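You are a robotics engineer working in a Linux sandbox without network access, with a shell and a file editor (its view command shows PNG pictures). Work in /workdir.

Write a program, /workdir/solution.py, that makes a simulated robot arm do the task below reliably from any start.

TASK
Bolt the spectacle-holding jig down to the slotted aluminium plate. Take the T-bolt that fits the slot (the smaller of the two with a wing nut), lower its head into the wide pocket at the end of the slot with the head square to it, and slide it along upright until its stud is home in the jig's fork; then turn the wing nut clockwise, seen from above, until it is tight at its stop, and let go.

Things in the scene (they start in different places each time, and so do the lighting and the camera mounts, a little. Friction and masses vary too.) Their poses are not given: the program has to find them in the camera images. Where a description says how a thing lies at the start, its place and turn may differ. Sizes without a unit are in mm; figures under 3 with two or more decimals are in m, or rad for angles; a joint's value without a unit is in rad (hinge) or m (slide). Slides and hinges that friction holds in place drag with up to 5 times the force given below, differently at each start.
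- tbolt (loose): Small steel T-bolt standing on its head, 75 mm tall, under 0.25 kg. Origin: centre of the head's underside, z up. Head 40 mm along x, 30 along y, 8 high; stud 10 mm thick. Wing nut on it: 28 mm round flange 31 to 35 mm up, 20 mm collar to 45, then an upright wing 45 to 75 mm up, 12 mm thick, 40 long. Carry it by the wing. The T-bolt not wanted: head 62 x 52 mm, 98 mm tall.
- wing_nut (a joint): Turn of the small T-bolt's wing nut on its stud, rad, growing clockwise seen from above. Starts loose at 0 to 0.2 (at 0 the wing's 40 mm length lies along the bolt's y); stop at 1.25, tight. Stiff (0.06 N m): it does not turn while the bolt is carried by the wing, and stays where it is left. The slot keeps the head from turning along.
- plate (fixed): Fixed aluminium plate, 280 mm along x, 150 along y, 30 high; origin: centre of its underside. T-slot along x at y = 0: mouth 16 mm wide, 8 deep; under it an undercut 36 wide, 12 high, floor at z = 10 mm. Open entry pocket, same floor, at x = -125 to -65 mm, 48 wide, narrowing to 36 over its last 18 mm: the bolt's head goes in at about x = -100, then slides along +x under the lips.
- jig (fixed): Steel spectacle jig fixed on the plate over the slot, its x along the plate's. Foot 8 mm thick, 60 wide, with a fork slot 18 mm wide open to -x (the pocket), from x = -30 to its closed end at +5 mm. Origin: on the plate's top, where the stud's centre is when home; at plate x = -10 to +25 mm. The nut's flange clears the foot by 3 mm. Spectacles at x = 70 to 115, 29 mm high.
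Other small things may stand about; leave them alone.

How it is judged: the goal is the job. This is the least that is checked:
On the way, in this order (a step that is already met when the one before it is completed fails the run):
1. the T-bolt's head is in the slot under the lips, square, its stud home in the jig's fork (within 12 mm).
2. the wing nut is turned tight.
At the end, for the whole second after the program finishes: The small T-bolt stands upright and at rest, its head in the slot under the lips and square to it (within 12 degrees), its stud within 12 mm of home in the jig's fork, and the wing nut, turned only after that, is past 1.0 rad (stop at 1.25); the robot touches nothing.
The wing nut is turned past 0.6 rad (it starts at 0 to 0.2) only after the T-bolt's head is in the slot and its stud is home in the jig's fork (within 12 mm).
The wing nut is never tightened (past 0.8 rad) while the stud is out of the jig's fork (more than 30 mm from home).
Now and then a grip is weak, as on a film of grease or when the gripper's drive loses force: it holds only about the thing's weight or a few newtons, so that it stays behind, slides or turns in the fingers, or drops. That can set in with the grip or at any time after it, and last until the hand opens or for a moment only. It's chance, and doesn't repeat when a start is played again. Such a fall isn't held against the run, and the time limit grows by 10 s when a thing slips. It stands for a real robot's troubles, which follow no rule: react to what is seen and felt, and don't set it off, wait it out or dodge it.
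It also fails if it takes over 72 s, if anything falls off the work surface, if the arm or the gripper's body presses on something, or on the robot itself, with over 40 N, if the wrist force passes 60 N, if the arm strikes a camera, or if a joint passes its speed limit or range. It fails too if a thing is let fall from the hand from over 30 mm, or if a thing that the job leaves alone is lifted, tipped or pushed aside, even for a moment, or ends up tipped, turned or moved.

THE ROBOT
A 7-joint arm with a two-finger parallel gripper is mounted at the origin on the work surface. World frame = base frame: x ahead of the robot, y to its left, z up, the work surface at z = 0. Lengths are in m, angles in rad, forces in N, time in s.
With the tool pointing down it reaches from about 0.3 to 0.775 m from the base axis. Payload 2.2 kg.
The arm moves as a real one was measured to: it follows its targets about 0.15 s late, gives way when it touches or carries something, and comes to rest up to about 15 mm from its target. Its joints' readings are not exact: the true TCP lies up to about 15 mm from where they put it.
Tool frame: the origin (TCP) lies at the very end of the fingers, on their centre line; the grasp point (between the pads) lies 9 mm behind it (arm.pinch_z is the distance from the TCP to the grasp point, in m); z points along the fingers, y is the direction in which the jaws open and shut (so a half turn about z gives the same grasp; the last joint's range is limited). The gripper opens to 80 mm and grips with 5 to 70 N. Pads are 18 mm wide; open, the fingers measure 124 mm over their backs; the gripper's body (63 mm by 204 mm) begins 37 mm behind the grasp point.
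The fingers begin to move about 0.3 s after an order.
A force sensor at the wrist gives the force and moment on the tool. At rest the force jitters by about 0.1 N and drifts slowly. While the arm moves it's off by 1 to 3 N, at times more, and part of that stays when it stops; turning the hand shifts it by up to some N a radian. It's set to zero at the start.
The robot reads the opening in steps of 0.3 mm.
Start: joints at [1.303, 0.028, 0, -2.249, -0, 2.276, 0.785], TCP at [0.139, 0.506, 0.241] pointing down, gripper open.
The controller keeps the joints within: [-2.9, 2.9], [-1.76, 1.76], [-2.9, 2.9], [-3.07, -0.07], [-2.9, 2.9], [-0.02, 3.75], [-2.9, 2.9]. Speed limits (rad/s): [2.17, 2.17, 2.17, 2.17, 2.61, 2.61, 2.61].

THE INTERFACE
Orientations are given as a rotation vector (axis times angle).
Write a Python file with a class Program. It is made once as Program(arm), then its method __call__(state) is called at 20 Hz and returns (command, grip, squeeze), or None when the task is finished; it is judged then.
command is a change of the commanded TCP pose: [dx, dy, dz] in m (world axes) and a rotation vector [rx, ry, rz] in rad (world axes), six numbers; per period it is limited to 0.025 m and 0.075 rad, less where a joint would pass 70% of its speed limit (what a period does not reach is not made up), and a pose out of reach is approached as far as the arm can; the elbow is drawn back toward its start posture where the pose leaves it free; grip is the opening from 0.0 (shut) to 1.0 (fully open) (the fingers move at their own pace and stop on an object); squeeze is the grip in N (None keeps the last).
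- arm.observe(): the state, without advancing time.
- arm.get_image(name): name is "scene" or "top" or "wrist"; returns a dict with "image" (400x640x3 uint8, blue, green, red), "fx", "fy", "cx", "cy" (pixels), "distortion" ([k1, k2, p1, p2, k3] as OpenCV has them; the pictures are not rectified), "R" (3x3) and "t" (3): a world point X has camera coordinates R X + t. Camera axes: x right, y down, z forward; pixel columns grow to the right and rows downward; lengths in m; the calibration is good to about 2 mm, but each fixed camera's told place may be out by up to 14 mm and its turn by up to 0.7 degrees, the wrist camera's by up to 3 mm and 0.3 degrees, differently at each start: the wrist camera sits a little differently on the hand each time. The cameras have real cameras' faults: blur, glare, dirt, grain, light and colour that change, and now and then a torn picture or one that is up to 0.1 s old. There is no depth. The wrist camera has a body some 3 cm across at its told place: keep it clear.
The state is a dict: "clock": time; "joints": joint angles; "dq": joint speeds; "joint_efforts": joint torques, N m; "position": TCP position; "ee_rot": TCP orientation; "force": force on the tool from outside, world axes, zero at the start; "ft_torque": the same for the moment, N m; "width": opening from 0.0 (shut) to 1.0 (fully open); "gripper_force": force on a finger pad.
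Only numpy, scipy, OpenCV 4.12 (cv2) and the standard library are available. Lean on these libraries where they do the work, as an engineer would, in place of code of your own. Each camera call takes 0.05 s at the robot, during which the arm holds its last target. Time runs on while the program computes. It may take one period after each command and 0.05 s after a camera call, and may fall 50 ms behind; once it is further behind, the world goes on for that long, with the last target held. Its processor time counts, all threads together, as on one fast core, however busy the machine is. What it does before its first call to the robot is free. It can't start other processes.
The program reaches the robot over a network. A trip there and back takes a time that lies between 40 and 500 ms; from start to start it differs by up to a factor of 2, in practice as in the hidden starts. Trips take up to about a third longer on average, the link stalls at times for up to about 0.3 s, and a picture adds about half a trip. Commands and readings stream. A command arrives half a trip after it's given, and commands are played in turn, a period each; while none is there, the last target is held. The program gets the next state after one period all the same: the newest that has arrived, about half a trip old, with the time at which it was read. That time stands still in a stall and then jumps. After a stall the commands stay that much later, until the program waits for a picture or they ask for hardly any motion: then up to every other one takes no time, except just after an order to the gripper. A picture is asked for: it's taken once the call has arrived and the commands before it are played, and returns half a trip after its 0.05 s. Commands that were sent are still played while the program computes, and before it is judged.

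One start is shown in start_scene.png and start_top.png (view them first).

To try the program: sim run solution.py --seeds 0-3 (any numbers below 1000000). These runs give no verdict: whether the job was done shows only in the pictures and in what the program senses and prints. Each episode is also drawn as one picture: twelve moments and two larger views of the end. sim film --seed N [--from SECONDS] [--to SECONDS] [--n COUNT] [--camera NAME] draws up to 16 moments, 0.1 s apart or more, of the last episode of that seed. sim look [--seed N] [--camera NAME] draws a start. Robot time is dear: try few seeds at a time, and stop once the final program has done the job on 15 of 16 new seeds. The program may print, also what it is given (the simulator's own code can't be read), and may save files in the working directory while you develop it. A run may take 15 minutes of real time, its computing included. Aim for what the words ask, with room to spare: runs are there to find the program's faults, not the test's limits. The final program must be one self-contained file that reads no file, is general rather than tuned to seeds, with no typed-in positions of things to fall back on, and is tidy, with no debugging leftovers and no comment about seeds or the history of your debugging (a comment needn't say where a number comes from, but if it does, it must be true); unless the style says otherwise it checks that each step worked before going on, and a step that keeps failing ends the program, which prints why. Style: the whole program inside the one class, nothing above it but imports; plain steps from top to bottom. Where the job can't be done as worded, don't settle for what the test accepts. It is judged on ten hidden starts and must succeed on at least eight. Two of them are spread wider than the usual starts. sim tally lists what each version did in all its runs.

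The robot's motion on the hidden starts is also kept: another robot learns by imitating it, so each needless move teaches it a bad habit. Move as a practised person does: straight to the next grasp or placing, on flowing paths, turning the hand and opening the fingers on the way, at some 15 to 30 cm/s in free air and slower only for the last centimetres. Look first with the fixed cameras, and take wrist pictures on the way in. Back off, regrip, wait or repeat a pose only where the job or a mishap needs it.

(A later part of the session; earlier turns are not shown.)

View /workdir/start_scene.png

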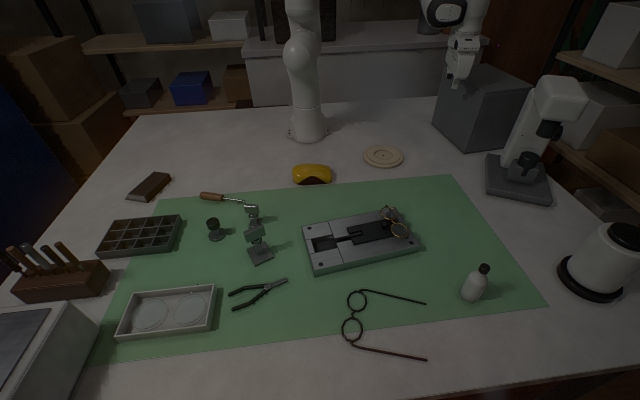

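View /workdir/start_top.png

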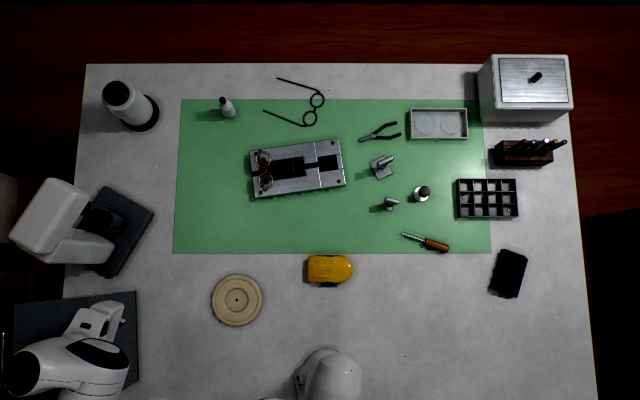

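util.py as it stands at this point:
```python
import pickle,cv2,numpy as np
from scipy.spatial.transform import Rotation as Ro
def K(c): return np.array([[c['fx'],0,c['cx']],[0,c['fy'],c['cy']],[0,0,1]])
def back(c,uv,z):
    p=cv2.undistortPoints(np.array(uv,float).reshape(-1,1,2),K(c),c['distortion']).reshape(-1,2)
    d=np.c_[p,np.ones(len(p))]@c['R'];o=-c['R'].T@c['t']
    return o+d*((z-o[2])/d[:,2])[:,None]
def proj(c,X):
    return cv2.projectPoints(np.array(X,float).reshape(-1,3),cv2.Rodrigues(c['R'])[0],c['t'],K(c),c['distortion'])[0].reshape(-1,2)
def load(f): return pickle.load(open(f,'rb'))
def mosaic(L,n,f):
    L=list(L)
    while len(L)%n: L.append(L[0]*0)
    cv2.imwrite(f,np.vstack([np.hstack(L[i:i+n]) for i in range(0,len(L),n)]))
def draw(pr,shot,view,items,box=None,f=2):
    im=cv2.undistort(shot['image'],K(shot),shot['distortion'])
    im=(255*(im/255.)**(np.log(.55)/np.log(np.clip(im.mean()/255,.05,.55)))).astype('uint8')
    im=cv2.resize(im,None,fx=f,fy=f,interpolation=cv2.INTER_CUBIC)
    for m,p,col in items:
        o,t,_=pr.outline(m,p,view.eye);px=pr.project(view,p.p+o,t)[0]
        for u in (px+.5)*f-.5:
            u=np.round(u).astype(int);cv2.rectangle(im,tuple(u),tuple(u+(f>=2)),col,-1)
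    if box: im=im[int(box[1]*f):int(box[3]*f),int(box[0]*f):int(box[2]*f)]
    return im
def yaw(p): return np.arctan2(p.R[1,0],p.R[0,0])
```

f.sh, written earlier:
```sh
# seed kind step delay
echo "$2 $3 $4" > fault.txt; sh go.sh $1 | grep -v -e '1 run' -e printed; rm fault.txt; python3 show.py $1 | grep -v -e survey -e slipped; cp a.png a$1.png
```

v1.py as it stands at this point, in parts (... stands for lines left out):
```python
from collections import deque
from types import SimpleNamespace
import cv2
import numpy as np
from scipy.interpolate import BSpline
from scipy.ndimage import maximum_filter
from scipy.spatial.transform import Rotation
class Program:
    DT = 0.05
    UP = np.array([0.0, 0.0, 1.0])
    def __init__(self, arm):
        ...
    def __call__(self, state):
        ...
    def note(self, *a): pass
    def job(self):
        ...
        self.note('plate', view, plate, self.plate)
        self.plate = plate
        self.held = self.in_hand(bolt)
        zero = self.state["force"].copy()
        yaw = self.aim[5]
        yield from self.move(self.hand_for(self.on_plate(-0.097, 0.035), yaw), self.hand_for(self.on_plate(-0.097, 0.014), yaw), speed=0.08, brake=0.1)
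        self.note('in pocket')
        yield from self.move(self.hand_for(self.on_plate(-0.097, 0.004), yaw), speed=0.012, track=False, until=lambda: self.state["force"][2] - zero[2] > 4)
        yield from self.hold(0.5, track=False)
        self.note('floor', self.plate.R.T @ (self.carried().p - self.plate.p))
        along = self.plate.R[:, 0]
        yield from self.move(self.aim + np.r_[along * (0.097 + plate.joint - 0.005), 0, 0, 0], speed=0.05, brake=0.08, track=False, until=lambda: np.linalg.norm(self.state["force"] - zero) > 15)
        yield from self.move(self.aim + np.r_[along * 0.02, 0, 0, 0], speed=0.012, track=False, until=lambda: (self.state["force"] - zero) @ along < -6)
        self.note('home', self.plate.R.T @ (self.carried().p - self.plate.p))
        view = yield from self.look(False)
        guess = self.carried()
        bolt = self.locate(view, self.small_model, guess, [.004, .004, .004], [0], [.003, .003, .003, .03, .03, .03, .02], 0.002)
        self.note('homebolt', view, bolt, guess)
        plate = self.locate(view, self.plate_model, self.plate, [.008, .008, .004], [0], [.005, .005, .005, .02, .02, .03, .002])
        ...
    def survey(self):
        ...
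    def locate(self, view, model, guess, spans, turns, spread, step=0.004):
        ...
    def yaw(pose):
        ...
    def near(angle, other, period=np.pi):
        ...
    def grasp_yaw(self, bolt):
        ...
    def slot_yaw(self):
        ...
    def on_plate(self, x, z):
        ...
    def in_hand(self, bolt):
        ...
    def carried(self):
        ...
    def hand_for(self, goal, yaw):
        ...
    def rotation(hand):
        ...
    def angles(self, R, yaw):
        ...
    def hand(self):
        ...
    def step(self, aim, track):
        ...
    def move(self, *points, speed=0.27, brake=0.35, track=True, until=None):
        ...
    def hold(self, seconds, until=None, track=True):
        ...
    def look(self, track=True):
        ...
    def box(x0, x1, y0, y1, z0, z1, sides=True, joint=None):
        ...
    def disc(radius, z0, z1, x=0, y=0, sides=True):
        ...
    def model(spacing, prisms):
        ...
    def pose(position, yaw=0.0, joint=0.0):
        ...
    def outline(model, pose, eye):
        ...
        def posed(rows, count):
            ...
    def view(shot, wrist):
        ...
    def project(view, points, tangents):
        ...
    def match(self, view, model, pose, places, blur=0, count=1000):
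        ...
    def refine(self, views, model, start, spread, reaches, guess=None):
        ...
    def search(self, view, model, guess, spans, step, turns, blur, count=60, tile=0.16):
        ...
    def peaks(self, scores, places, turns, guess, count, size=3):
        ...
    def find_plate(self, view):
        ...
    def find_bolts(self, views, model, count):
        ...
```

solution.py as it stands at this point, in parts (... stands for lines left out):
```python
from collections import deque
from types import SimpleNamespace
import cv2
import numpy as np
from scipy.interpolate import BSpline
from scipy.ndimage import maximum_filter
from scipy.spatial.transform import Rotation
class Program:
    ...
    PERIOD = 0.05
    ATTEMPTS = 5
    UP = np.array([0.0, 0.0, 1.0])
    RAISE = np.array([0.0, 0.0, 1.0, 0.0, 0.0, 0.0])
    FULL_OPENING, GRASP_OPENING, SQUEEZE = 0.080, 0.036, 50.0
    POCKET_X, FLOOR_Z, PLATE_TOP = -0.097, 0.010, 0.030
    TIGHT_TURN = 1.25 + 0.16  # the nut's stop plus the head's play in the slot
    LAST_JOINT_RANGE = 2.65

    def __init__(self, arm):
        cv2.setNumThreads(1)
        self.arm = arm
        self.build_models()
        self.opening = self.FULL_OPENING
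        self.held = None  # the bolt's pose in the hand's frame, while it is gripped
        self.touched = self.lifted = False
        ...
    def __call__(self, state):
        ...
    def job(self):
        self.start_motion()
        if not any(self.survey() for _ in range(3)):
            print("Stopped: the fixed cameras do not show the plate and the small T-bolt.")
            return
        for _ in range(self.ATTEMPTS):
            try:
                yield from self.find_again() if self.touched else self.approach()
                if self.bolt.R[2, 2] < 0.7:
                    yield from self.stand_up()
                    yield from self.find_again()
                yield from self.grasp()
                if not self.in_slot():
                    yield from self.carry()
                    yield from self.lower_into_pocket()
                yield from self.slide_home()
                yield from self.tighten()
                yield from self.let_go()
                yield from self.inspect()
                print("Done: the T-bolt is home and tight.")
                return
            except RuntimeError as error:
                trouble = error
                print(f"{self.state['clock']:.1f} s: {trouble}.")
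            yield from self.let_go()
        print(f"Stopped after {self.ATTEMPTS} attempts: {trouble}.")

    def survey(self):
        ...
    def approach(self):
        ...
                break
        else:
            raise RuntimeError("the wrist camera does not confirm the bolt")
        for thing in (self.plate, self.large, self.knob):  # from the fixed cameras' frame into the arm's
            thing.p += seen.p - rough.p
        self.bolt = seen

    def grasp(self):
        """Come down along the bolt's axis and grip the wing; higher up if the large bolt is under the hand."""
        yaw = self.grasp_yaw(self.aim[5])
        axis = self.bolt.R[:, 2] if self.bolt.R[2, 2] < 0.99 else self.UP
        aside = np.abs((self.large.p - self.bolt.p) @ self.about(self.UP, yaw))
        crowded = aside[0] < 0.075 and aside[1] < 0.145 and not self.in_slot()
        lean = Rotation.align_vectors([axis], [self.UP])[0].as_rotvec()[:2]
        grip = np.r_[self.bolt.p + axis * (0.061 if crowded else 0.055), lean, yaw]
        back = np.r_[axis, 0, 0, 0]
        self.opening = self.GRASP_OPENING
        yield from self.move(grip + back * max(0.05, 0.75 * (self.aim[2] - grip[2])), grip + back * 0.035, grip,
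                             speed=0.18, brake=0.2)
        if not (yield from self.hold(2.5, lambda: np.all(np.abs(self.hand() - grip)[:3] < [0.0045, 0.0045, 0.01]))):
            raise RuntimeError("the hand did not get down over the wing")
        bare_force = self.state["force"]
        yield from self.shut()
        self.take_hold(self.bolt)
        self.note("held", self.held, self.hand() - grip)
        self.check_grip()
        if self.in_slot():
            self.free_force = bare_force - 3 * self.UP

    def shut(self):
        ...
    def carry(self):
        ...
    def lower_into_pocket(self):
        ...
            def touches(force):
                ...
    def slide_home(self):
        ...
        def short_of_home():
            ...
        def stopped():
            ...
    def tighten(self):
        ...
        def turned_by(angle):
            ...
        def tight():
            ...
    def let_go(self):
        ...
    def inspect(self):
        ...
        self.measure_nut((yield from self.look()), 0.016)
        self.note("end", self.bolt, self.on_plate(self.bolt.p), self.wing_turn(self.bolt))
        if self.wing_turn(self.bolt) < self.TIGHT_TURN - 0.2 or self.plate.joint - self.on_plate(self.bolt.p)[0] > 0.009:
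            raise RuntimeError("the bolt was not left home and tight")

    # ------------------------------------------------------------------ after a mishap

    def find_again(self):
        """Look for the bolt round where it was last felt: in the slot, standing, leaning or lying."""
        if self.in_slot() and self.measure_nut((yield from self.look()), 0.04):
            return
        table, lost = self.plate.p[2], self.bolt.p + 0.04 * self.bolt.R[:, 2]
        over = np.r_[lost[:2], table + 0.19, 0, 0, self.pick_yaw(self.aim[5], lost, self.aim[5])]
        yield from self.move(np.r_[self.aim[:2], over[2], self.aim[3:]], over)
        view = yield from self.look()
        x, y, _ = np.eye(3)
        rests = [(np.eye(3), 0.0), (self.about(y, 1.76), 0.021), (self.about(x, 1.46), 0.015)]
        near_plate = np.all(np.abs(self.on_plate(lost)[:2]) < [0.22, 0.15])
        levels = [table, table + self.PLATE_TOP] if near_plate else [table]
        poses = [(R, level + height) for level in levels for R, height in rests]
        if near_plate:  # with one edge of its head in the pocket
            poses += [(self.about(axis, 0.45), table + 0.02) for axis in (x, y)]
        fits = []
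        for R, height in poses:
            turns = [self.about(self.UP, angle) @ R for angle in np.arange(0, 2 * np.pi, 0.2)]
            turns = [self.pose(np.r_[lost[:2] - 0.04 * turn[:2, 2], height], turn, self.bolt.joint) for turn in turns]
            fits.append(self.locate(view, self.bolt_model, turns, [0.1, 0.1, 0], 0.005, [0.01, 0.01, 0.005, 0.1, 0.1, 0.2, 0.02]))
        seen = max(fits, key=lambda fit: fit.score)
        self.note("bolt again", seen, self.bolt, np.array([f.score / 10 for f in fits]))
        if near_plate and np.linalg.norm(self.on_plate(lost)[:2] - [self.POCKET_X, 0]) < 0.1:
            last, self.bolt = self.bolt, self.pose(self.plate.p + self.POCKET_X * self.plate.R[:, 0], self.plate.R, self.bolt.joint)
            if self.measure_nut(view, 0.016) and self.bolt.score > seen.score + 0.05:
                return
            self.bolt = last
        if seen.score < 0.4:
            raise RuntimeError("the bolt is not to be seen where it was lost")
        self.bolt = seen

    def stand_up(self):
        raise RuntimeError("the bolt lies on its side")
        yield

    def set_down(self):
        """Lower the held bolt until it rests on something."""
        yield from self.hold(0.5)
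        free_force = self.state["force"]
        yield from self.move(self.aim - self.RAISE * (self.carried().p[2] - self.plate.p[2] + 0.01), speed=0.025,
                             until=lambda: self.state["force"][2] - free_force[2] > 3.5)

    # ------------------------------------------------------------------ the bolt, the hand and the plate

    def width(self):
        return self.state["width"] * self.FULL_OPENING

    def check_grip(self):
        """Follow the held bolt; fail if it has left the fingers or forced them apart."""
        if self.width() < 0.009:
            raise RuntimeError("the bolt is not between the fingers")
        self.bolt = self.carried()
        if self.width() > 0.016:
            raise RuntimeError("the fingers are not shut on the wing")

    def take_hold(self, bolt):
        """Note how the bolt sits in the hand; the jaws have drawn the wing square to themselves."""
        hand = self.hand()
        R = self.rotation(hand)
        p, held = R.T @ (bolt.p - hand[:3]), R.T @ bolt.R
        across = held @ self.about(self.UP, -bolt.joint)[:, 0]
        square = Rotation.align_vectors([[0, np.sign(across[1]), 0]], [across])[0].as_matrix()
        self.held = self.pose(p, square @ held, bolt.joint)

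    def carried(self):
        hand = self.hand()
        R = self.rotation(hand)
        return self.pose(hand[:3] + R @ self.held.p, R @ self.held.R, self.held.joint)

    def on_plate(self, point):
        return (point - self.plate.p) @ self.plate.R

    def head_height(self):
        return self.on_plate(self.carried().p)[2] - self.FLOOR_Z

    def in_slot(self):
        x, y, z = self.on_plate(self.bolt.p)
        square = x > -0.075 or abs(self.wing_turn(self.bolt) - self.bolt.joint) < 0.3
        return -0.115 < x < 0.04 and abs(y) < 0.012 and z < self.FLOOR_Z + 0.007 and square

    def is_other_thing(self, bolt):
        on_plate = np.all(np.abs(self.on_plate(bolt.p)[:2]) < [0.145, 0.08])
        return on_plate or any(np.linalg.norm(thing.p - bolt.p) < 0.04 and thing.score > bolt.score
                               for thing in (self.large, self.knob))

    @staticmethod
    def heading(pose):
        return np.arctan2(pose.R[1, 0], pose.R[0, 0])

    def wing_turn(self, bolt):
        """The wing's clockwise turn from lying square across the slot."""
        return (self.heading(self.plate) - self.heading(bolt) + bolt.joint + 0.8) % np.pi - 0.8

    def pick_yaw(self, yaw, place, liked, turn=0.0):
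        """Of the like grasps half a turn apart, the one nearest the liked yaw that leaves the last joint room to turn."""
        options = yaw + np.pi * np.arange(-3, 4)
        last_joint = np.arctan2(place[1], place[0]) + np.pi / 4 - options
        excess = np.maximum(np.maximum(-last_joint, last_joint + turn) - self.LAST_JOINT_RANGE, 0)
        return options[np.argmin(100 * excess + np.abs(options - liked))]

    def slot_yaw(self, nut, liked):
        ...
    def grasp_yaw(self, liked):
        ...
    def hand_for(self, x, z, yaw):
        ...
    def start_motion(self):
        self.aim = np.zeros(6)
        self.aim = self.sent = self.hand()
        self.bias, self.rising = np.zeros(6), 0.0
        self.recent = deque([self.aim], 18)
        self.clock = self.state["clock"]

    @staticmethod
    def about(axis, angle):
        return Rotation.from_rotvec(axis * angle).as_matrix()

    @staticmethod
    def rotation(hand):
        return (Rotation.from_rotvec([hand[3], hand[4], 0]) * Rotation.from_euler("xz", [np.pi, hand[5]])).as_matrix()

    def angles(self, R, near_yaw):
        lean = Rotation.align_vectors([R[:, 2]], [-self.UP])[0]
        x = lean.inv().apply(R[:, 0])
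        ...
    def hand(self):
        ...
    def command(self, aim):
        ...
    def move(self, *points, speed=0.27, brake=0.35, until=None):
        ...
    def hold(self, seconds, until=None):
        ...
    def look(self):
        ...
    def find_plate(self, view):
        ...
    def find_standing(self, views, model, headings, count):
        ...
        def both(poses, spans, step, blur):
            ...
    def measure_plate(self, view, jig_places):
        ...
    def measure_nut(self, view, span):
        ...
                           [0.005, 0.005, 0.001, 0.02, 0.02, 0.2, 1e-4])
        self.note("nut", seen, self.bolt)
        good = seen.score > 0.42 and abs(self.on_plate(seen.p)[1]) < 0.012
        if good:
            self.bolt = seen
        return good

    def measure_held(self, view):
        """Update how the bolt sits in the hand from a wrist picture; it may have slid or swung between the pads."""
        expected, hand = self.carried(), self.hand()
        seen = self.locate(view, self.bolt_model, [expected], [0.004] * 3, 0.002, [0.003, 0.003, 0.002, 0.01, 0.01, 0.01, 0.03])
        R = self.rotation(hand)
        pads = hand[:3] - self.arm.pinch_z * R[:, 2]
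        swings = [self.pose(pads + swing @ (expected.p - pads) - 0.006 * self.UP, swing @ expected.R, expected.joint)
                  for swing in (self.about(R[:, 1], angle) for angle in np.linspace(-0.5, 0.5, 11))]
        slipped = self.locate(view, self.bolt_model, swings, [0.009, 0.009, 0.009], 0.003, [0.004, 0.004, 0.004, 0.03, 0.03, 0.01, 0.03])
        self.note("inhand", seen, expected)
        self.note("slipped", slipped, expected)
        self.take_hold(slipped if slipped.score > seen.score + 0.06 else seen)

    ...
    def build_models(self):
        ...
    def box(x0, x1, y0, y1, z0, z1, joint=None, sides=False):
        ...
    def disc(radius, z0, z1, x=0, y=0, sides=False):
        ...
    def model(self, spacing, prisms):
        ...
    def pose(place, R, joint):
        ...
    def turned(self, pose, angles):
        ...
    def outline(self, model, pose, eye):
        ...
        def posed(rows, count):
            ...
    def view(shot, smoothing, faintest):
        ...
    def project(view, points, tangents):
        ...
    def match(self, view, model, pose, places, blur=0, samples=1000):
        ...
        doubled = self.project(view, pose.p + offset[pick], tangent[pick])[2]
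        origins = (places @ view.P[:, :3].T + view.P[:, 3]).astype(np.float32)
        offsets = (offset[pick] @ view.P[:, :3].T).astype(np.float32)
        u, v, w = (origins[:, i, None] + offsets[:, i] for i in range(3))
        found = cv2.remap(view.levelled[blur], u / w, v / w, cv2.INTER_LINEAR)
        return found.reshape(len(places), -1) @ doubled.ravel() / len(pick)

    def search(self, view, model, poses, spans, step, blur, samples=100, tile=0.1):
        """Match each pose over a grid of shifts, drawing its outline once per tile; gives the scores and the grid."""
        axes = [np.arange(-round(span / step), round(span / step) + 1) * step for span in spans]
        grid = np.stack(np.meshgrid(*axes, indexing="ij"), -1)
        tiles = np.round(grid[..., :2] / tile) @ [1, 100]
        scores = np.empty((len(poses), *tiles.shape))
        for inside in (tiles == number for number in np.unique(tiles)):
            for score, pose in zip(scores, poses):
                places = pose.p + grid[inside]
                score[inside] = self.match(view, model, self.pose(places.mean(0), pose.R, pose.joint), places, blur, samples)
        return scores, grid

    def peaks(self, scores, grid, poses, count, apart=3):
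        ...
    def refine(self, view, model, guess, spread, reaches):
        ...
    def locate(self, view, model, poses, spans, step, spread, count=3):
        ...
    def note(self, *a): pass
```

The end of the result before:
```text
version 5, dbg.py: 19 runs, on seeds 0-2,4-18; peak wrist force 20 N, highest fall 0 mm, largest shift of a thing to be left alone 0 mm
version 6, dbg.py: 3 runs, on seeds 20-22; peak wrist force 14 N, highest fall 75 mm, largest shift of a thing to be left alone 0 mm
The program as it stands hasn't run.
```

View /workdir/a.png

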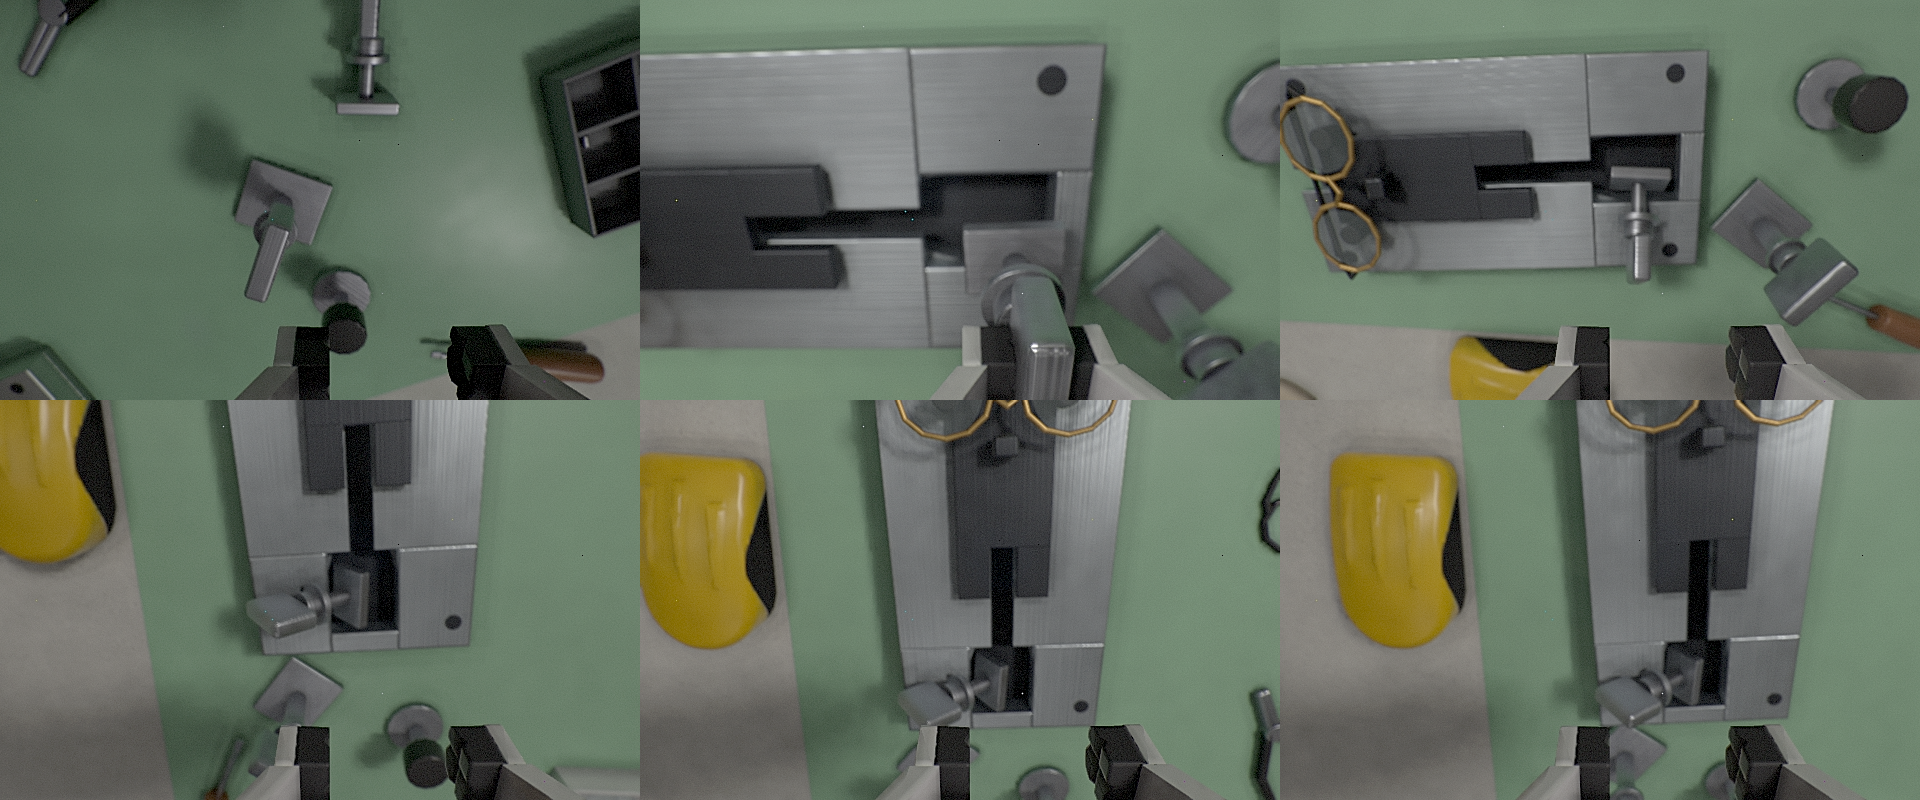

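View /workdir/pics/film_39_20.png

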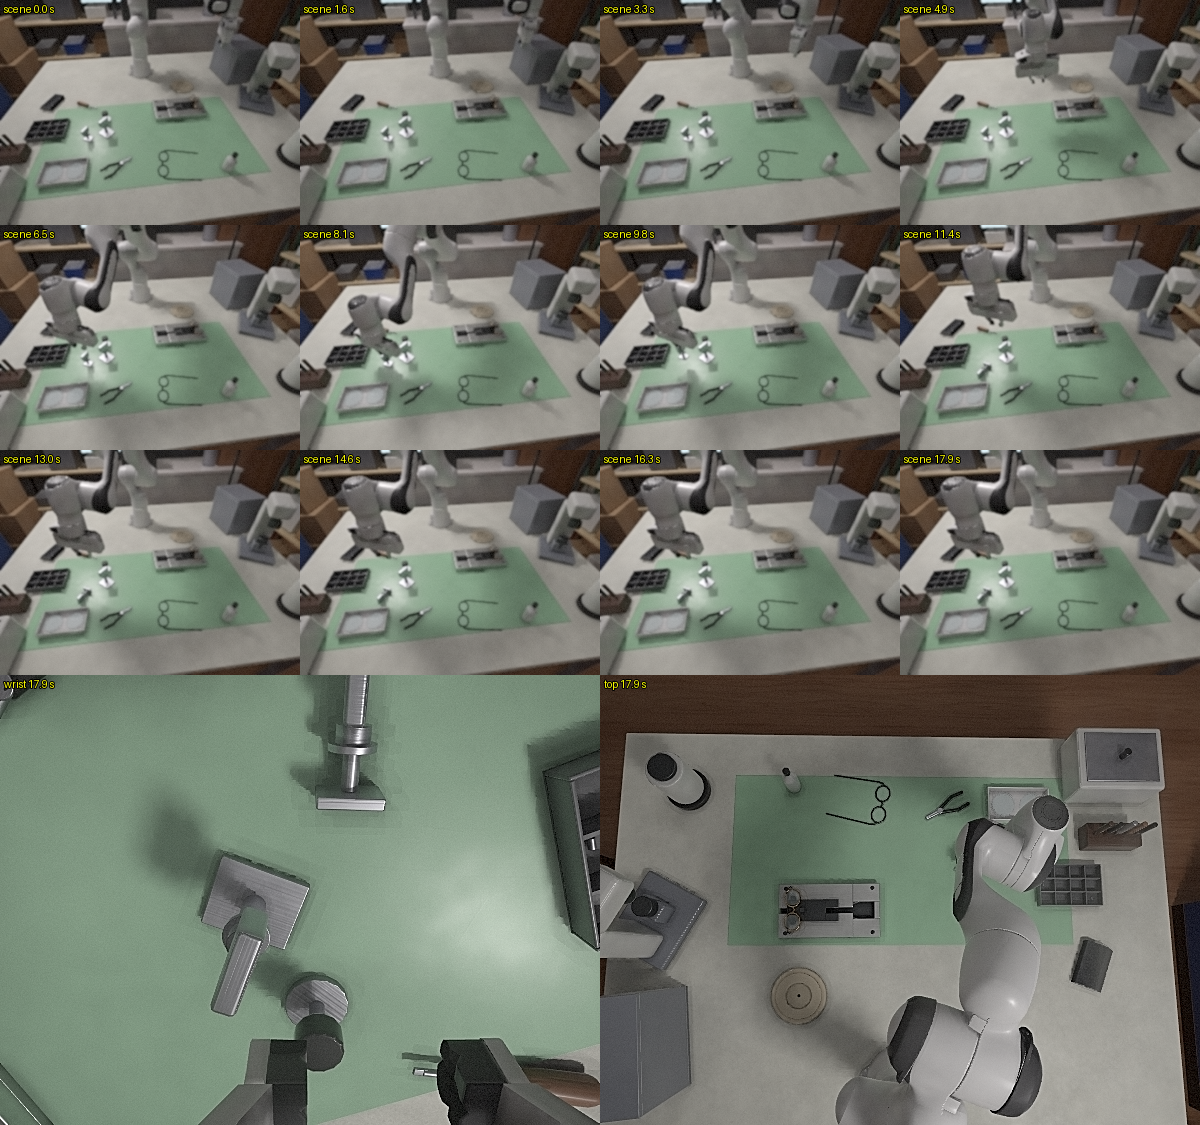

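```bash
cd /workdir; python3 - <<'E'
s=open('solution.py').read()
def rep(a,b):
    global s
    assert a in s,a
    s=s.replace(a,b)
def between(a,b,new):
    global s
    i=s.index(a);j=s.index(b,i);s=s[:i]+new+s[j:]
rep("if self.bolt.R[2, 2] < 0.7:","while self.bolt.R[2, 2] < 0.97:")
between("    def grasp(self)","        if not (yield from self.hold(2.5",'''    def grasp(self):
        """Come straight down on the wing and grip it; higher up if the large bolt is under the hand."""
        yaw = self.grasp_yaw(self.aim[5])
        aside = np.abs((self.large.p - self.bolt.p) @ self.about(self.UP, yaw))
        crowded = aside[0] < 0.075 and aside[1] < 0.145 and self.on_plate(self.bolt.p)[2] < 0.007
        grip = np.r_[self.bolt.p + self.bolt.R[:, 2] * (0.061 if crowded else 0.055), 0, 0, yaw]
        above = grip + self.RAISE * max(0.05, 0.75 * (self.aim[2] - grip[2]))
        self.opening = self.GRASP_OPENING
        yield from self.move(above, grip + self.RAISE * 0.035, grip, speed=0.18, brake=0.2)
''')
between("    def find_again","    def set_down",'''    def find_again(self):
        """Look for the bolt with the wrist camera, round where it was last felt."""
        if self.in_slot() and self.measure_nut((yield from self.look()), 0.04):
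            return
        lost = self.bolt.p + 0.04 * self.bolt.R[:, 2]
        for height in (0.21, 0.29):
            yaw = self.pick_yaw(self.aim[5], lost, self.aim[5])
            over = np.r_[lost[:2] + 0.03 * np.array([np.cos(yaw), np.sin(yaw)]), self.plate.p[2] + height, 0, 0, yaw]
            yield from self.move(np.r_[self.aim[:2], over[2], self.aim[3:]], over)
            if self.measure_loose((yield from self.look()), lost, 0.5 * height):
                return
        raise RuntimeError("the bolt is not to be seen where it was lost")

    def stand_up(self):
        """Take the fallen bolt by its wing with the hand leaning, and stand it on the plate beside the slot."""
        grip = self.leaning_grip()
        back = np.r_[-self.rotation(grip)[:, 2], 0, 0, 0]
        ready = grip + 0.06 * back
        yield from self.move(np.r_[ready[:2], self.aim[2], ready[3:]], ready + 0.04 * self.RAISE, ready)
        yield from self.hold(0.4)
        seen = self.locate((yield from self.look()), self.bolt_model, [self.bolt], [0.012] * 3, 0.003,
                           [0.005, 0.005, 0.005, 0.05, 0.05, 0.05, 0.02])
        self.note("bolt close", seen, self.bolt, grip)
        if seen.score > 0.35:
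            grip[:3] += seen.p - self.bolt.p + 0.062 * (seen.R - self.bolt.R)[:, 2]
            self.bolt = seen
        free_force = self.state["force"]
        if (yield from self.move(grip + 0.04 * back, grip, speed=0.04, brake=0.05,
                                 until=lambda: np.linalg.norm(self.state["force"] - free_force) > 12)):
            raise RuntimeError("the hand met something on its way to the fallen bolt")
        yield from self.hold(2.0, lambda: np.abs(self.hand() - grip)[:3].max() < 0.002)
        yield from self.shut()
        self.take_hold(self.bolt)
        self.note("held", self.held, self.hand() - grip)
        self.check_held()
        stand = self.standing_place()
        self.note("stand", stand)
        self.lifted = True
        high = self.plate.p[2] + 0.19
        yield from self.move(np.r_[grip[:2], high, grip[3:]], np.r_[stand[:2], high, stand[3:]],
                             stand + 0.06 * self.RAISE, stand + 0.015 * self.RAISE, speed=0.2, brake=0.2, until=self.check_held)
        yield from self.let_go()

    def leaning_grip(self):
        """A grip across the fallen wing's more level side, leaning as far toward its tip as there is room for."""
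        axis, wing = self.bolt.R[:, 2], self.bolt.R @ self.about(self.UP, -self.bolt.joint)
        flat = abs(wing[2, 0]) > abs(wing[2, 1])
        jaws = wing[:, int(flat)]
        steepest = self.UP - jaws * jaws[2]
        steepest /= np.linalg.norm(steepest)
        jaws = jaws * np.sign(np.cross(steepest, axis) @ jaws)
        pads = self.bolt.p + 0.062 * axis + 0.005 * flat * self.UP
        self.opening = 0.068 if flat else self.GRASP_OPENING + 0.006
        for lean in np.minimum([0.65, 0.5, 0.35, 0.2], np.arccos(steepest @ axis)):
            forward = -self.about(jaws, lean) @ steepest
            for across in (jaws, -jaws):
                R = np.c_[np.cross(across, forward), across, forward]
                grip = np.r_[pads + self.arm.pinch_z * forward, self.angles(R, self.mid_yaw(pads))]
                if self.has_room(grip):
                    return grip
        raise RuntimeError("there is no room to take the fallen bolt")

    def standing_place(self):
        """The hand pose, least turned from this one, that stands the held bolt on the plate's top."""
        options = []
        for side in (-1, 1):
            place = self.plate.p + self.plate.R @ [-0.065, 0.048 * side, self.PLATE_TOP]
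            for turn in np.arange(0, 2 * np.pi, 0.3):
                hand = np.r_[0, 0, 0, self.angles(self.about(self.UP, turn) @ self.held.R.T, self.mid_yaw(place))]
                hand[3:5] /= max(np.linalg.norm(hand[3:5]) / 1.1, 1)  # a small tilt is left to the bolt's weight
                hand[:3] = place - self.rotation(hand) @ self.held.p
                if self.has_room(hand):
                    options.append(hand)
        if not options:
            raise RuntimeError("there is no room to stand the bolt up")
        return min(options, key=lambda hand: np.linalg.norm((hand - self.aim) * [3, 3, 0, 1, 1, 1]))

    def has_room(self, hand):
        """Whether the arm can take this pose with its gripper, wrist and camera clear of the plate and the other bolts."""
        R = self.rotation(hand)
        wrist = hand[:3] - 0.21 * R[:, 2]
        if not 0.36 < np.linalg.norm(wrist[:2]) < 0.72 or abs(self.mid_yaw(wrist) - hand[5]) > 2.5:
            return False
        blocks = [([-32, -102, -110], [32, 102, -46]), ([-50, -50, -260], [50, 50, -110]), ([69, -35, -107], [99, -5, -77])]
        grids = [np.stack(np.meshgrid(*np.linspace(low, high, 9).T), -1).reshape(-1, 3) for low, high in blocks]
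        points = hand[:3] + np.vstack(grids) @ R.T / 1e3
        x, y, z = self.on_plate(points).T
        tops = [((np.abs(x) < 0.15) & (np.abs(y) < 0.085)) * np.where(x > 0.05, 0.06, 0.038 - 0.008 * (x < -0.05)),
                (np.linalg.norm((points - self.large.p)[:, :2], axis=1) < 0.045) * 0.098,
                (np.linalg.norm((points - self.knob.p)[:, :2], axis=1) < 0.033) * 0.06]
        return np.all(z > np.max(tops, 0) + 0.005)

''')
rep("speed=0.025,\n","speed=0.012,\n")
between("    def check_grip","    def carried",'''    def check_held(self):
        """Follow the held bolt; fail if it has left the fingers."""
        if self.width() < 0.009:
            raise RuntimeError("the bolt is not between the fingers")
        self.bolt = self.carried()

    def check_grip(self):
        self.check_held()
        if self.width() > 0.016:
            raise RuntimeError("the fingers are not shut on the wing")

    def take_hold(self, bolt):
        """Note how the bolt sits in the hand; the jaws have drawn the wing square to themselves."""
        hand = self.hand()
        R = self.rotation(hand)
        p, held = R.T @ (bolt.p - hand[:3]), R.T @ bolt.R
        across = max((held @ self.about(self.UP, -bolt.joint)).T, key=lambda side: abs(side[1]))
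        square = Rotation.align_vectors([[0, np.sign(across[1]), 0]], [across])[0].as_matrix()
        self.held = self.pose(p, square @ held, bolt.joint)

''')
rep("    def pick_yaw(",'''    @staticmethod
    def mid_yaw(place):
        """The hand's yaw over this place with the last joint in mid range."""
        return np.arctan2(place[1], place[0]) + np.pi / 4

    def pick_yaw(''')
rep("np.arctan2(place[1], place[0]) + np.pi / 4 - options","self.mid_yaw(place) - options")
rep("    def measure_held",'''    def measure_loose(self, view, centre, span):
        """Update the pose of the bolt standing or lying round the centre, or leaning in the pocket; False if not seen."""
        x, y, _ = np.eye(3)
        table, pocket = self.plate.p[2], self.plate.p + self.POCKET_X * self.plate.R[:, 0]
        resting = [(np.eye(3), 0.0), (self.about(x, 1.46), 0.015), (self.about(y, 1.76), 0.021)]
        ways = [(R, table + height, centre, 0.04, span) for R, height in resting]
        if np.linalg.norm((centre - pocket)[:2]) < span + 0.06:
            self.measure_plate(view, [self.plate.joint])
            ways += [(R, table + self.PLATE_TOP + height, centre, 0.04, span) for R, height in resting]
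            ways += [(self.about(axis, tilt), table + self.FLOOR_Z + 0.018 * np.sin(tilt), pocket, 0.0, 0.03)
                     for axis in (x, y) for tilt in (0.0, 0.4, 0.75, 1.1)]
            self.blank(view, self.plate_model, self.plate)
        for model, thing in ((self.large_model, self.large), (self.knob_model, self.knob)):
            self.blank(view, model, self.locate(view, model, self.turned(thing, [-0.15, 0, 0.15]), [0.016, 0.016, 0], 0.004,
                                                [0.01, 0.01, 0.005, 0.01, 0.01, 0.2, 0.1], 1))
        fits = []
        for R, height, middle, reach, spans in ways:
            turns = [self.about(self.UP, angle) @ R for angle in np.arange(0, 2 * np.pi, 0.22)]
            poses = [self.pose(np.r_[middle[:2] - reach * turn[:2, 2], height], turn, self.bolt.joint) for turn in turns]
            fits.append(self.locate(view, self.bolt_model, poses, [spans, spans, 0], 0.005, [0.01, 0.01, 0.005, 0.15, 0.15, 0.2, 0.02]))
            if fits[-1].score > 0.6:
                break
        seen = max(fits, key=lambda fit: fit.score)
        self.note("bolt again", seen, self.bolt, np.array([f.score / 10 for f in fits]))
        if seen.score > 0.38:
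            self.bolt = seen
        return seen.score > 0.38

    def measure_held''')
rep("    def search(self",'''    def blank(self, view, model, pose):
        """Take a known thing's edges out of the matching."""
        offset, tangent, _ = self.outline(model, pose, view.eye)
        view.levelled = {0: view.levelled[0]}
        for u, v in self.project(view, pose.p + offset, tangent)[0].round().astype(int).tolist():
            cv2.circle(view.levelled[0], (u, v), 4, (0, 0), -1)

    def search(self''')
open('solution.py','w').write(s)
E
cat > t5.py <<'E'
from util import *
import time,sys
from solution import Program
np.set_printoptions(precision=1,suppress=True,linewidth=200)
pr=Program(None);out=[]
pr.note=lambda *a: print('   ',a[3]*1e3) if a[0]=='bolt again' else None
for s in sys.argv[1:]:
    L,N,S=load(f'data/r{s}.pkl');a=N[0][2];b=N[1][2];sh=b[1].p-b[2].p
    for t in a[1:4]: t.p+=sh
    first=None
    for i,k,n in N:
        if n[0]!='bolt again': continue
        first=first or n[2]
        pr.plate,pr.large,pr.knob=a[1:4];pr.bolt=first
        v=pr.view(S[k][1],1.2,.012);t=time.process_time();ok=pr.measure_loose(v,first.p+.04*first.R[:,2],.105)
        print(s,k,ok,pr.bolt.p*1e3,'tilt %.2f'%np.arccos(pr.bolt.R[2,2]),getattr(pr.bolt,'score',0),'%.1fs'%(time.process_time()-t))
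        out.append(draw(pr,S[k][1],v,[(pr.bolt_model,pr.bolt,(0,0,255))],(100,0,580,400),1.3))
mosaic(out,3,'a.png')
E
OMP_NUM_THREADS=1 python3 t5.py 20 22
```

View /workdir/a.png

```text
    [25.7 29.2 19.4]
20 3 False [ 578.6 -276.   117.7] tilt 0.03 0 0.6s
    [24.5 29.6 19.8]
20 4 False [ 578.6 -276.   117.7] tilt 0.03 0 0.6s
    [26.5 27.3 30.4]
20 5 False [ 578.6 -276.   117.7] tilt 0.03 0 0.6s
    [23.1 26.2 31.5]
20 6 False [ 578.6 -276.   117.7] tilt 0.03 0 0.6s
    [15.  29.4 22.7 26.6 19.8 18.4 25.1 17.9 27.4 47.1 25.1 24.9 18.3 17.6]
22 4 True [ 522.5 -108.    28.5] tilt 1.25 0.47096002 1.5s
    [20.2 21.  22.  20.  22.5 23.2 22.1 22.9 37.7 53.3 22.1  9.8 20.7 18.7]
22 5 True [ 518.7 -108.4   24.1] tilt 0.95 0.5333222 1.7s
    [24.7 33.7 33.1 28.4 37.3 48.  17.1 23.8 30.7 40.9 17.1 14.5 19.8 20.7]
22 6 True [ 614.3 -149.8   54.4] tilt 1.91 0.4795634 1.5s
    [23.8 27.1 30.1 23.1 29.3 35.2 18.8 25.2 38.  37.9 18.8 19.7 16.1 25.1]
22 7 True [ 518.2 -107.7   23.6] tilt 0.92 0.38025594 1.5s
```

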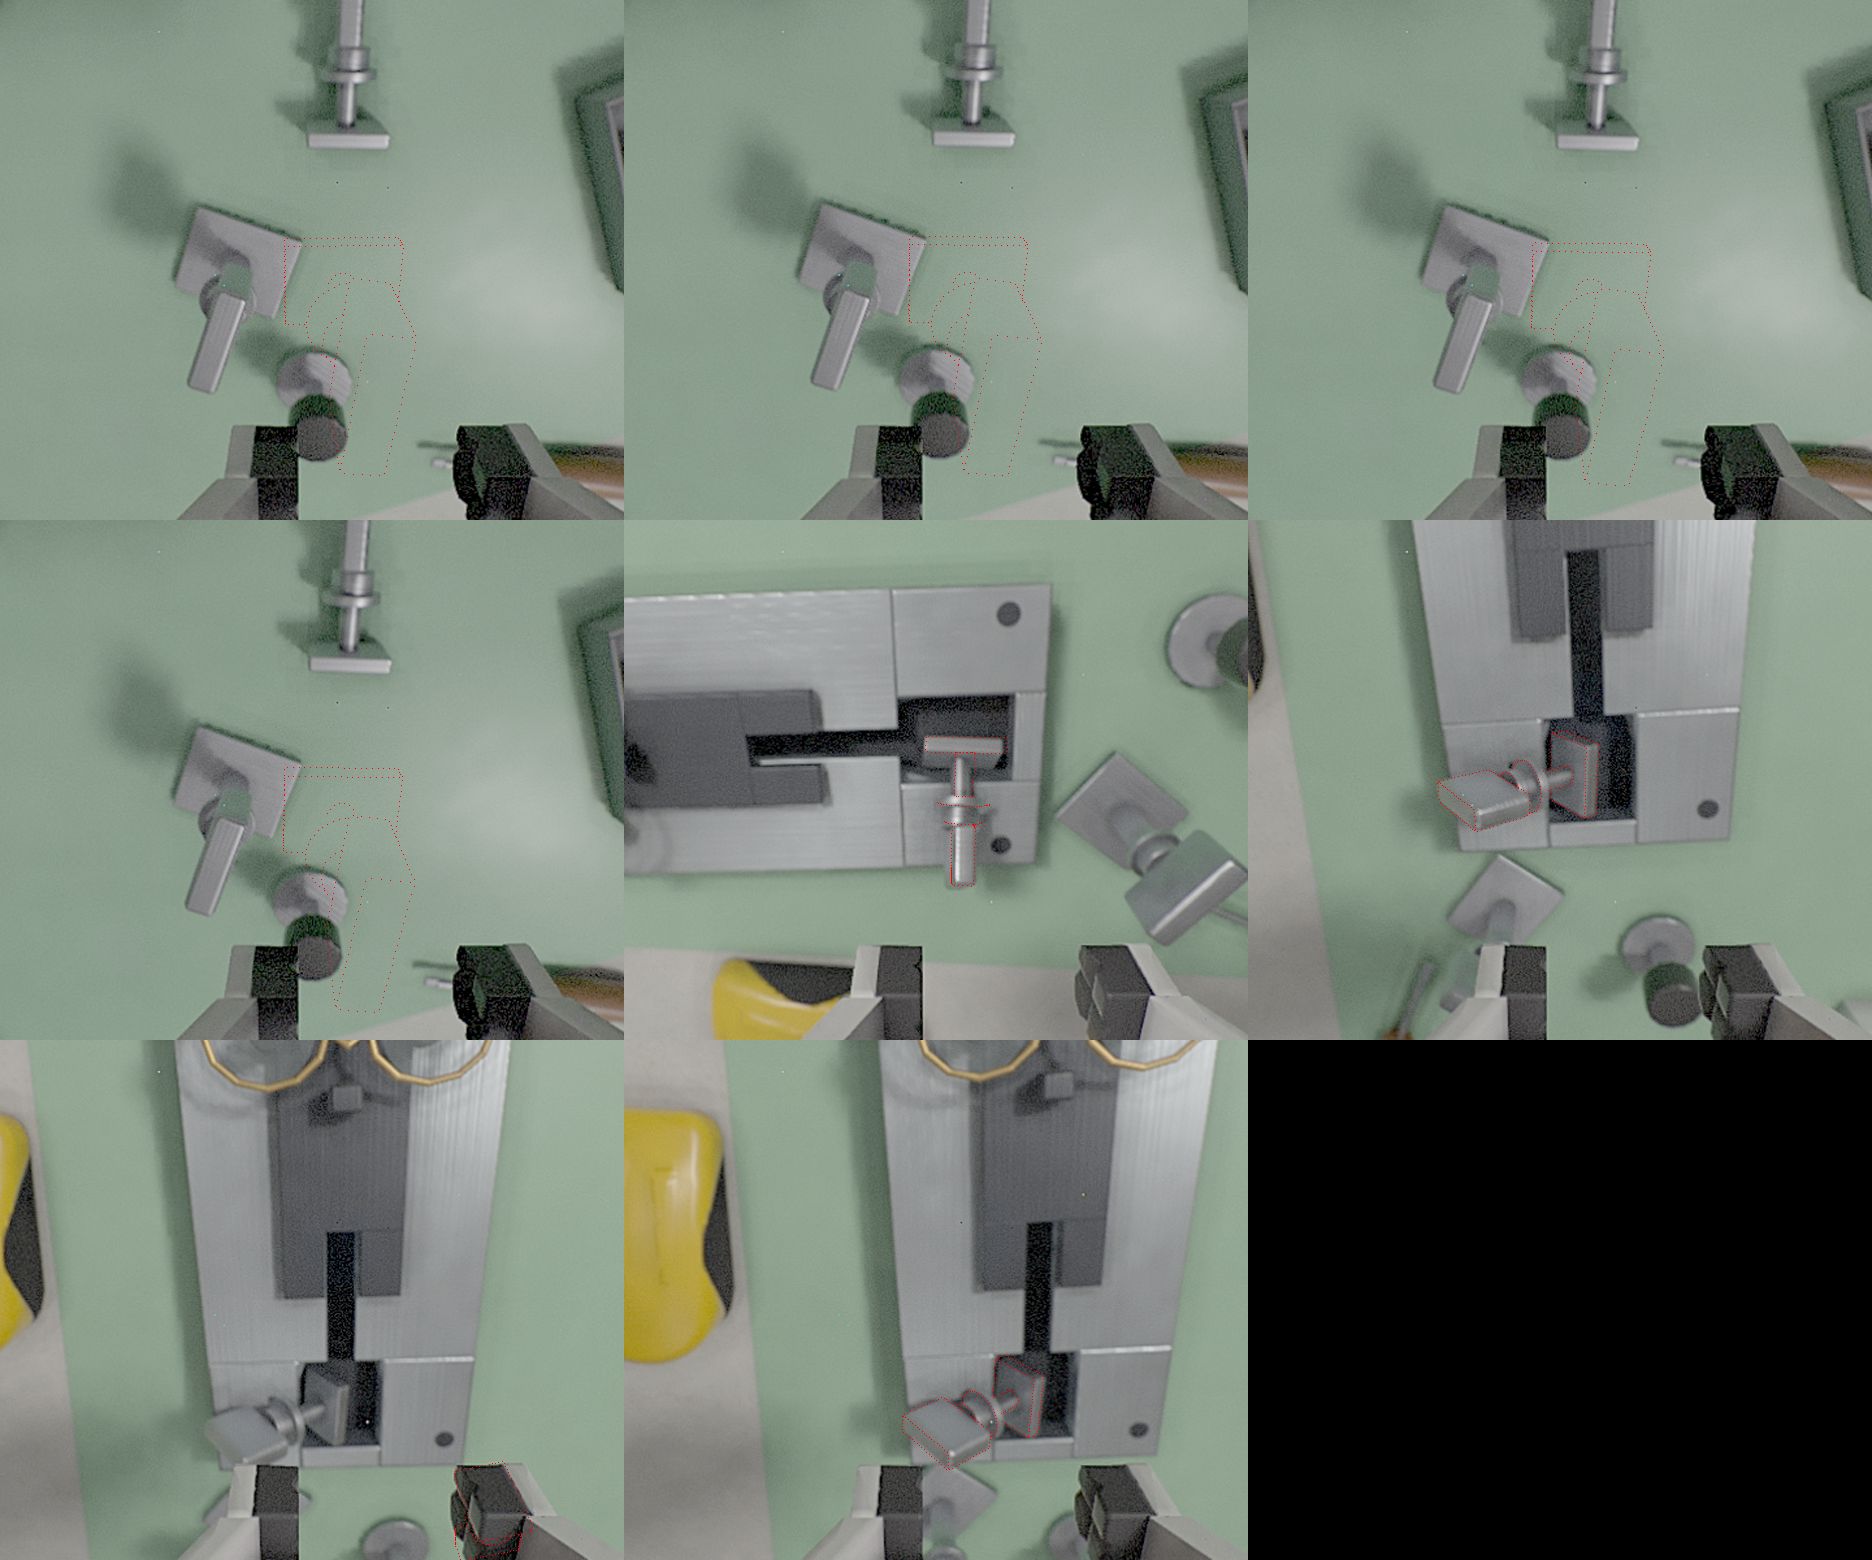

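```bash
cd /workdir; python3 - <<'E'
s=open('solution.py').read()
def rep(a,b):
    global s
    assert a in s,a
    s=s.replace(a,b)
rep('''                while self.bolt.R[2, 2] < 0.97:
                    yield from self.stand_up()
                    yield from self.find_again()
''','''                if not self.is_standing():
                    yield from self.stand_up()
''')
rep('''until=self.check_held)
        yield from self.let_go()
''','''until=self.check_held)
        yield from self.let_go()
        yield from self.find_again()
        if not self.is_standing():
            raise RuntimeError("the bolt did not stay standing")
''')
rep("    def in_slot(self):",'''    def is_standing(self):
        return self.bolt.R[2, 2] > 0.97

    def in_slot(self):''')
rep("z < self.FLOOR_Z + 0.007 and square","z < self.FLOOR_Z + 0.007 and square and self.is_standing()")
rep("        fits = []\n        for R, height, middle","        view.levelled[0][self.FINGER_ROW:] = 0\n        fits = []\n        for R, height, middle")
rep("    LAST_JOINT_RANGE = 2.65\n","    LAST_JOINT_RANGE = 2.65\n    FINGER_ROW = 320  # the fingers show below this row of a wrist picture\n")
open('solution.py','w').write(s)
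E
sh f.sh 20 drop carry 12; sh f.sh 22 drop lower_into_pocket 1; sh f.sh 23 drop carry 22
```

```text
seed 20: ran (28.68 s, 3.57 s of it while the program computed)
  peaks (forces smoothed over 0.04 s; joint_speed as a share of its limit): {'wrist_N': 13.69, 'joint_speed': 0.52}
    10.6 s: the bolt is not between the fingers.
    12.4 s: there is no room to take the fallen bolt.
    19.7 s: the hand met something on its way to the fallen bolt.
    24.5 s: there is no room to take the fallen bolt.
    26.7 s: there is no room to take the fallen bolt.
    Stopped after 5 attempts: there is no room to take the fallen bolt.
seed 20 drawn, picture: /workdir/pics/film_42_20.png
90 6.28 bolt | [ 590.1 -302.8    4. ] [-0.2  0.8 64.5] j0.118 s0.72 | [ 595. -302.    0.] [ 0.   0.  67.5] j0.100 s0.49
131 8.99 held | [-1.6  0.8 60.6] [179.2  -0.1 -96.7] j0.118 s0.00 | [ 2.2 -1.3 -0.4  3.   9.   3.1]
189 11.88 bolt again | [ 606.3 -299.9   24.5] [137.8  75.2 116.8] j0.117 s0.51 | [ 579.5 -276.3  118.2] [-1.6 -0.3 66.1] j0.118 s0.00 | [26.6 30.4 50.7]
208 13.78 bolt again | [ 780.7 -179.    24.3] [-179.3   71.7   32.3] j0.117 s0.41 | [ 606.3 -299.9   24.5] [137.8  75.2 116.8] j0.117 s0.51 | [35.6 25.2 41.4]
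261 17.43 bolt close | [ 787.5 -182.9   25.1] [-177.6   74.4   30.9] j0.117 s0.37 | [ 780.7 -179.    24.3] [-179.3   71.7   32.3] j0.117 s0.41 | [ 733.6 -206.7    2.1  366.1 -357.9  560. ]
343 22.02 bolt again | [ 791.8 -193.1   26.7] [ 177.8   78.3 -158.3] j0.117 s0.35 | [ 787.5 -182.9   25.1] [-177.6   74.4   30.9] j0.117 s0.37 | [34.6 32.9 35. ]
362 23.92 bolt again | [ 751.7 -201.9   25.1] [ 179.5   75.6 -163.1] j0.117 s0.40 | [ 787.5 -182.9   25.1] [-177.6   74.4   30.9] j0.117 s0.37 | [34.6 30.  39.5]
383 26.16 bolt again | [ 754.7 -204.5   23.1] [-168.8   72.1 -145.6] j0.117 s0.41 | [ 751.7 -201.9   25.1] [ 179.5   75.6 -163.1] j0.117 s0.40 | [30.5 34.6 41.3]
seed 22: ran (26.12 s, 6.24 s of it while the program computed)
  peaks (forces smoothed over 0.04 s; joint_speed as a share of its limit): {'wrist_N': 3.11, 'joint_speed': 0.4}
    13.7 s: the bolt is not between the fingers.
    16.0 s: there is no room to take the fallen bolt.
    18.6 s: there is no room to take the fallen bolt.
    20.9 s: there is no room to take the fallen bolt.
    23.4 s: there is no room to take the fallen bolt.
    Stopped after 5 attempts: there is no room to take the fallen bolt.
seed 22 drawn, picture: /workdir/pics/film_43_22.png
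85 6.03 bolt | [ 595.8 -335.6    2.9] [ -0.1   0.3 138.3] j0.024 s0.72 | [ 590. -323.    0.] [  0.    0.  146.2] j0.100 s0.50
134 9.29 held | [-0.2 -2.8 54.5] [179.5  -0.  -91.4] j0.024 s0.00 | [ 3.  -2.  -0.5  1.8 10.   5.1]
189 12.06 plate | [515.7  -6.5   2.6] [ 0.3  0.3 93.9] j0.007 s0.53 | [513.4 -11.1   2.9] [-0.  -0.  94.8] j0.007 s0.00
189 12.06 inhand | [ 516.5 -109.4   50.9] [ 0.3  0.1 94.6] j0.017 s0.44 | [ 517.9 -106.1   50. ] [ 0.   0.2 94.5] j0.024 s0.00
240 15.41 plate | [515.3  -8.7   2.6] [ 0.1  0.4 93.9] j0.007 s0.76 | [515.7  -6.5   2.6] [ 0.3  0.3 93.9] j0.007 s0.53
240 15.41 bolt again | [ 522.3 -106.9   30. ] [ 68.5  -7.5 -85. ] j0.016 s0.42 | [518.6 -99.7  45.6] [ 0.3  0.4 93.7] j0.017 s0.00 | [22.5 27.9 13.7 29.2 16.5 27.3 29.7 26.7 30.8 41.5 29.7 24.2 17.4 14.4]
255 18.01 plate | [515.2  -8.6   2.8] [-0.2  0.8 94.1] j0.007 s0.76 | [515.3  -8.7   2.6] [ 0.1  0.4 93.9] j0.007 s0.76
255 18.01 bolt again | [ 516.3 -105.4   25.2] [ 54.2  -1.3 -88.5] j0.017 s0.49 | [ 522.3 -106.9   30. ] [ 68.5  -7.5 -85. ] j0.016 s0.42 | [24.8 43.6 30.5 24.2 26.6 28.9 18.8 33.3 49.1 27.4 18.8 24.7 15.7 16.2]
262 20.27 plate | [515.2  -8.6   2.9] [-0.3  1.  94.1] j0.007 s0.76 | [515.2  -8.6   2.8] [-0.2  0.8 94.1] j0.007 s0.76
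262 20.27 bolt again | [ 519.8 -107.3   20. ] [ 72.3  -5.1 -85.8] j0.018 s0.38 | [ 516.3 -105.4   25.2] [ 54.2  -1.3 -88.5] j0.017 s0.49 | [28.1 38.3 23.  30.2 15.3 25.  24.4 26.1 29.1 30.2 24.4 22.2 15.4 11.7]
270 22.77 plate | [515.2  -8.7   3. ] [-0.3  0.9 94.1] j0.007 s0.75 | [515.2  -8.6   2.9] [-0.3  1.  94.1] j0.007 s0.76
270 22.77 bolt again | [ 519.9 -107.6   19.6] [ 73.6  -4.8 -86.2] j0.021 s0.40 | [ 519.8 -107.3   20. ] [ 72.3  -5.1 -85.8] j0.018 s0.38 | [32.1 40.2 15.5 26.6 18.7 24.  33.9 36.1 34.3 33.1 33.9 21.6 14.6 15.8]
seed 23: ran (25.15 s, 3.04 s of it while the program computed)
  peaks (forces smoothed over 0.04 s; joint_speed as a share of its limit): {'wrist_N': 3.5, 'joint_speed': 0.3}
    10.6 s: the bolt is not between the fingers.
    17.9 s: the bolt is not between the fingers.
    20.2 s: there is no room to take the fallen bolt.
    21.7 s: there is no room to take the fallen bolt.
    23.1 s: there is no room to take the fallen bolt.
    Stopped after 5 attempts: there is no room to take the fallen bolt.
seed 23 drawn, picture: /workdir/pics/film_44_23.png
82 5.69 bolt | [ 560.3 -261.7    6.2] [  0.1  -0.5 -75.8] j0.120 s0.78 | [ 558. -255.    0.] [  0.    0.  -78.8] j0.100 s0.52
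125 8.38 held | [-1.1  0.1 61.9] [-179.4    0.1   83.1] j0.120 s0.00 | [ 1.9 -1.   0.8 11.9  9.3 19.5]
187 11.47 bolt again | [ 599.5 -264.7    6.2] [-3.7 11.3 97.4] j0.120 s0.41 | [ 584.1 -173.7  120.4] [  1.3  -0.5 -42.3] j0.120 s0.00 | [41.5 17.2 25.4]
294 17.86 held | [ 3.3 11.8 60.5] [175.1  -0.6 -96.9] j0.120 s0.00 | [ 2.  -0.   0.8  8.3 -1.3 -6.9]
329 19.60 bolt again | [ 594.1 -242.4   28.2] [-154.3   81.   119.5] j0.124 s0.49 | [ 599.5 -264.7    6.2] [-3.7 11.3 97.4] j0.120 s0.41 | [30.  36.3 48.9]
341 21.31 bolt again | [ 589.5 -243.4   21.9] [-131.    80.3  145.8] j0.124 s0.57 | [ 594.1 -242.4   28.2] [-154.3   81.   119.5] j0.124 s0.49 | [22.2 38.5 56.7]
348 22.67 bolt again | [ 589.4 -243.5   22.1] [-126.2   79.6  150.7] j0.124 s0.56 | [ 589.5 -243.4   21.9] [-131.    80.3  145.8] j0.124 s0.57 | [17.  34.7 56.4]
```

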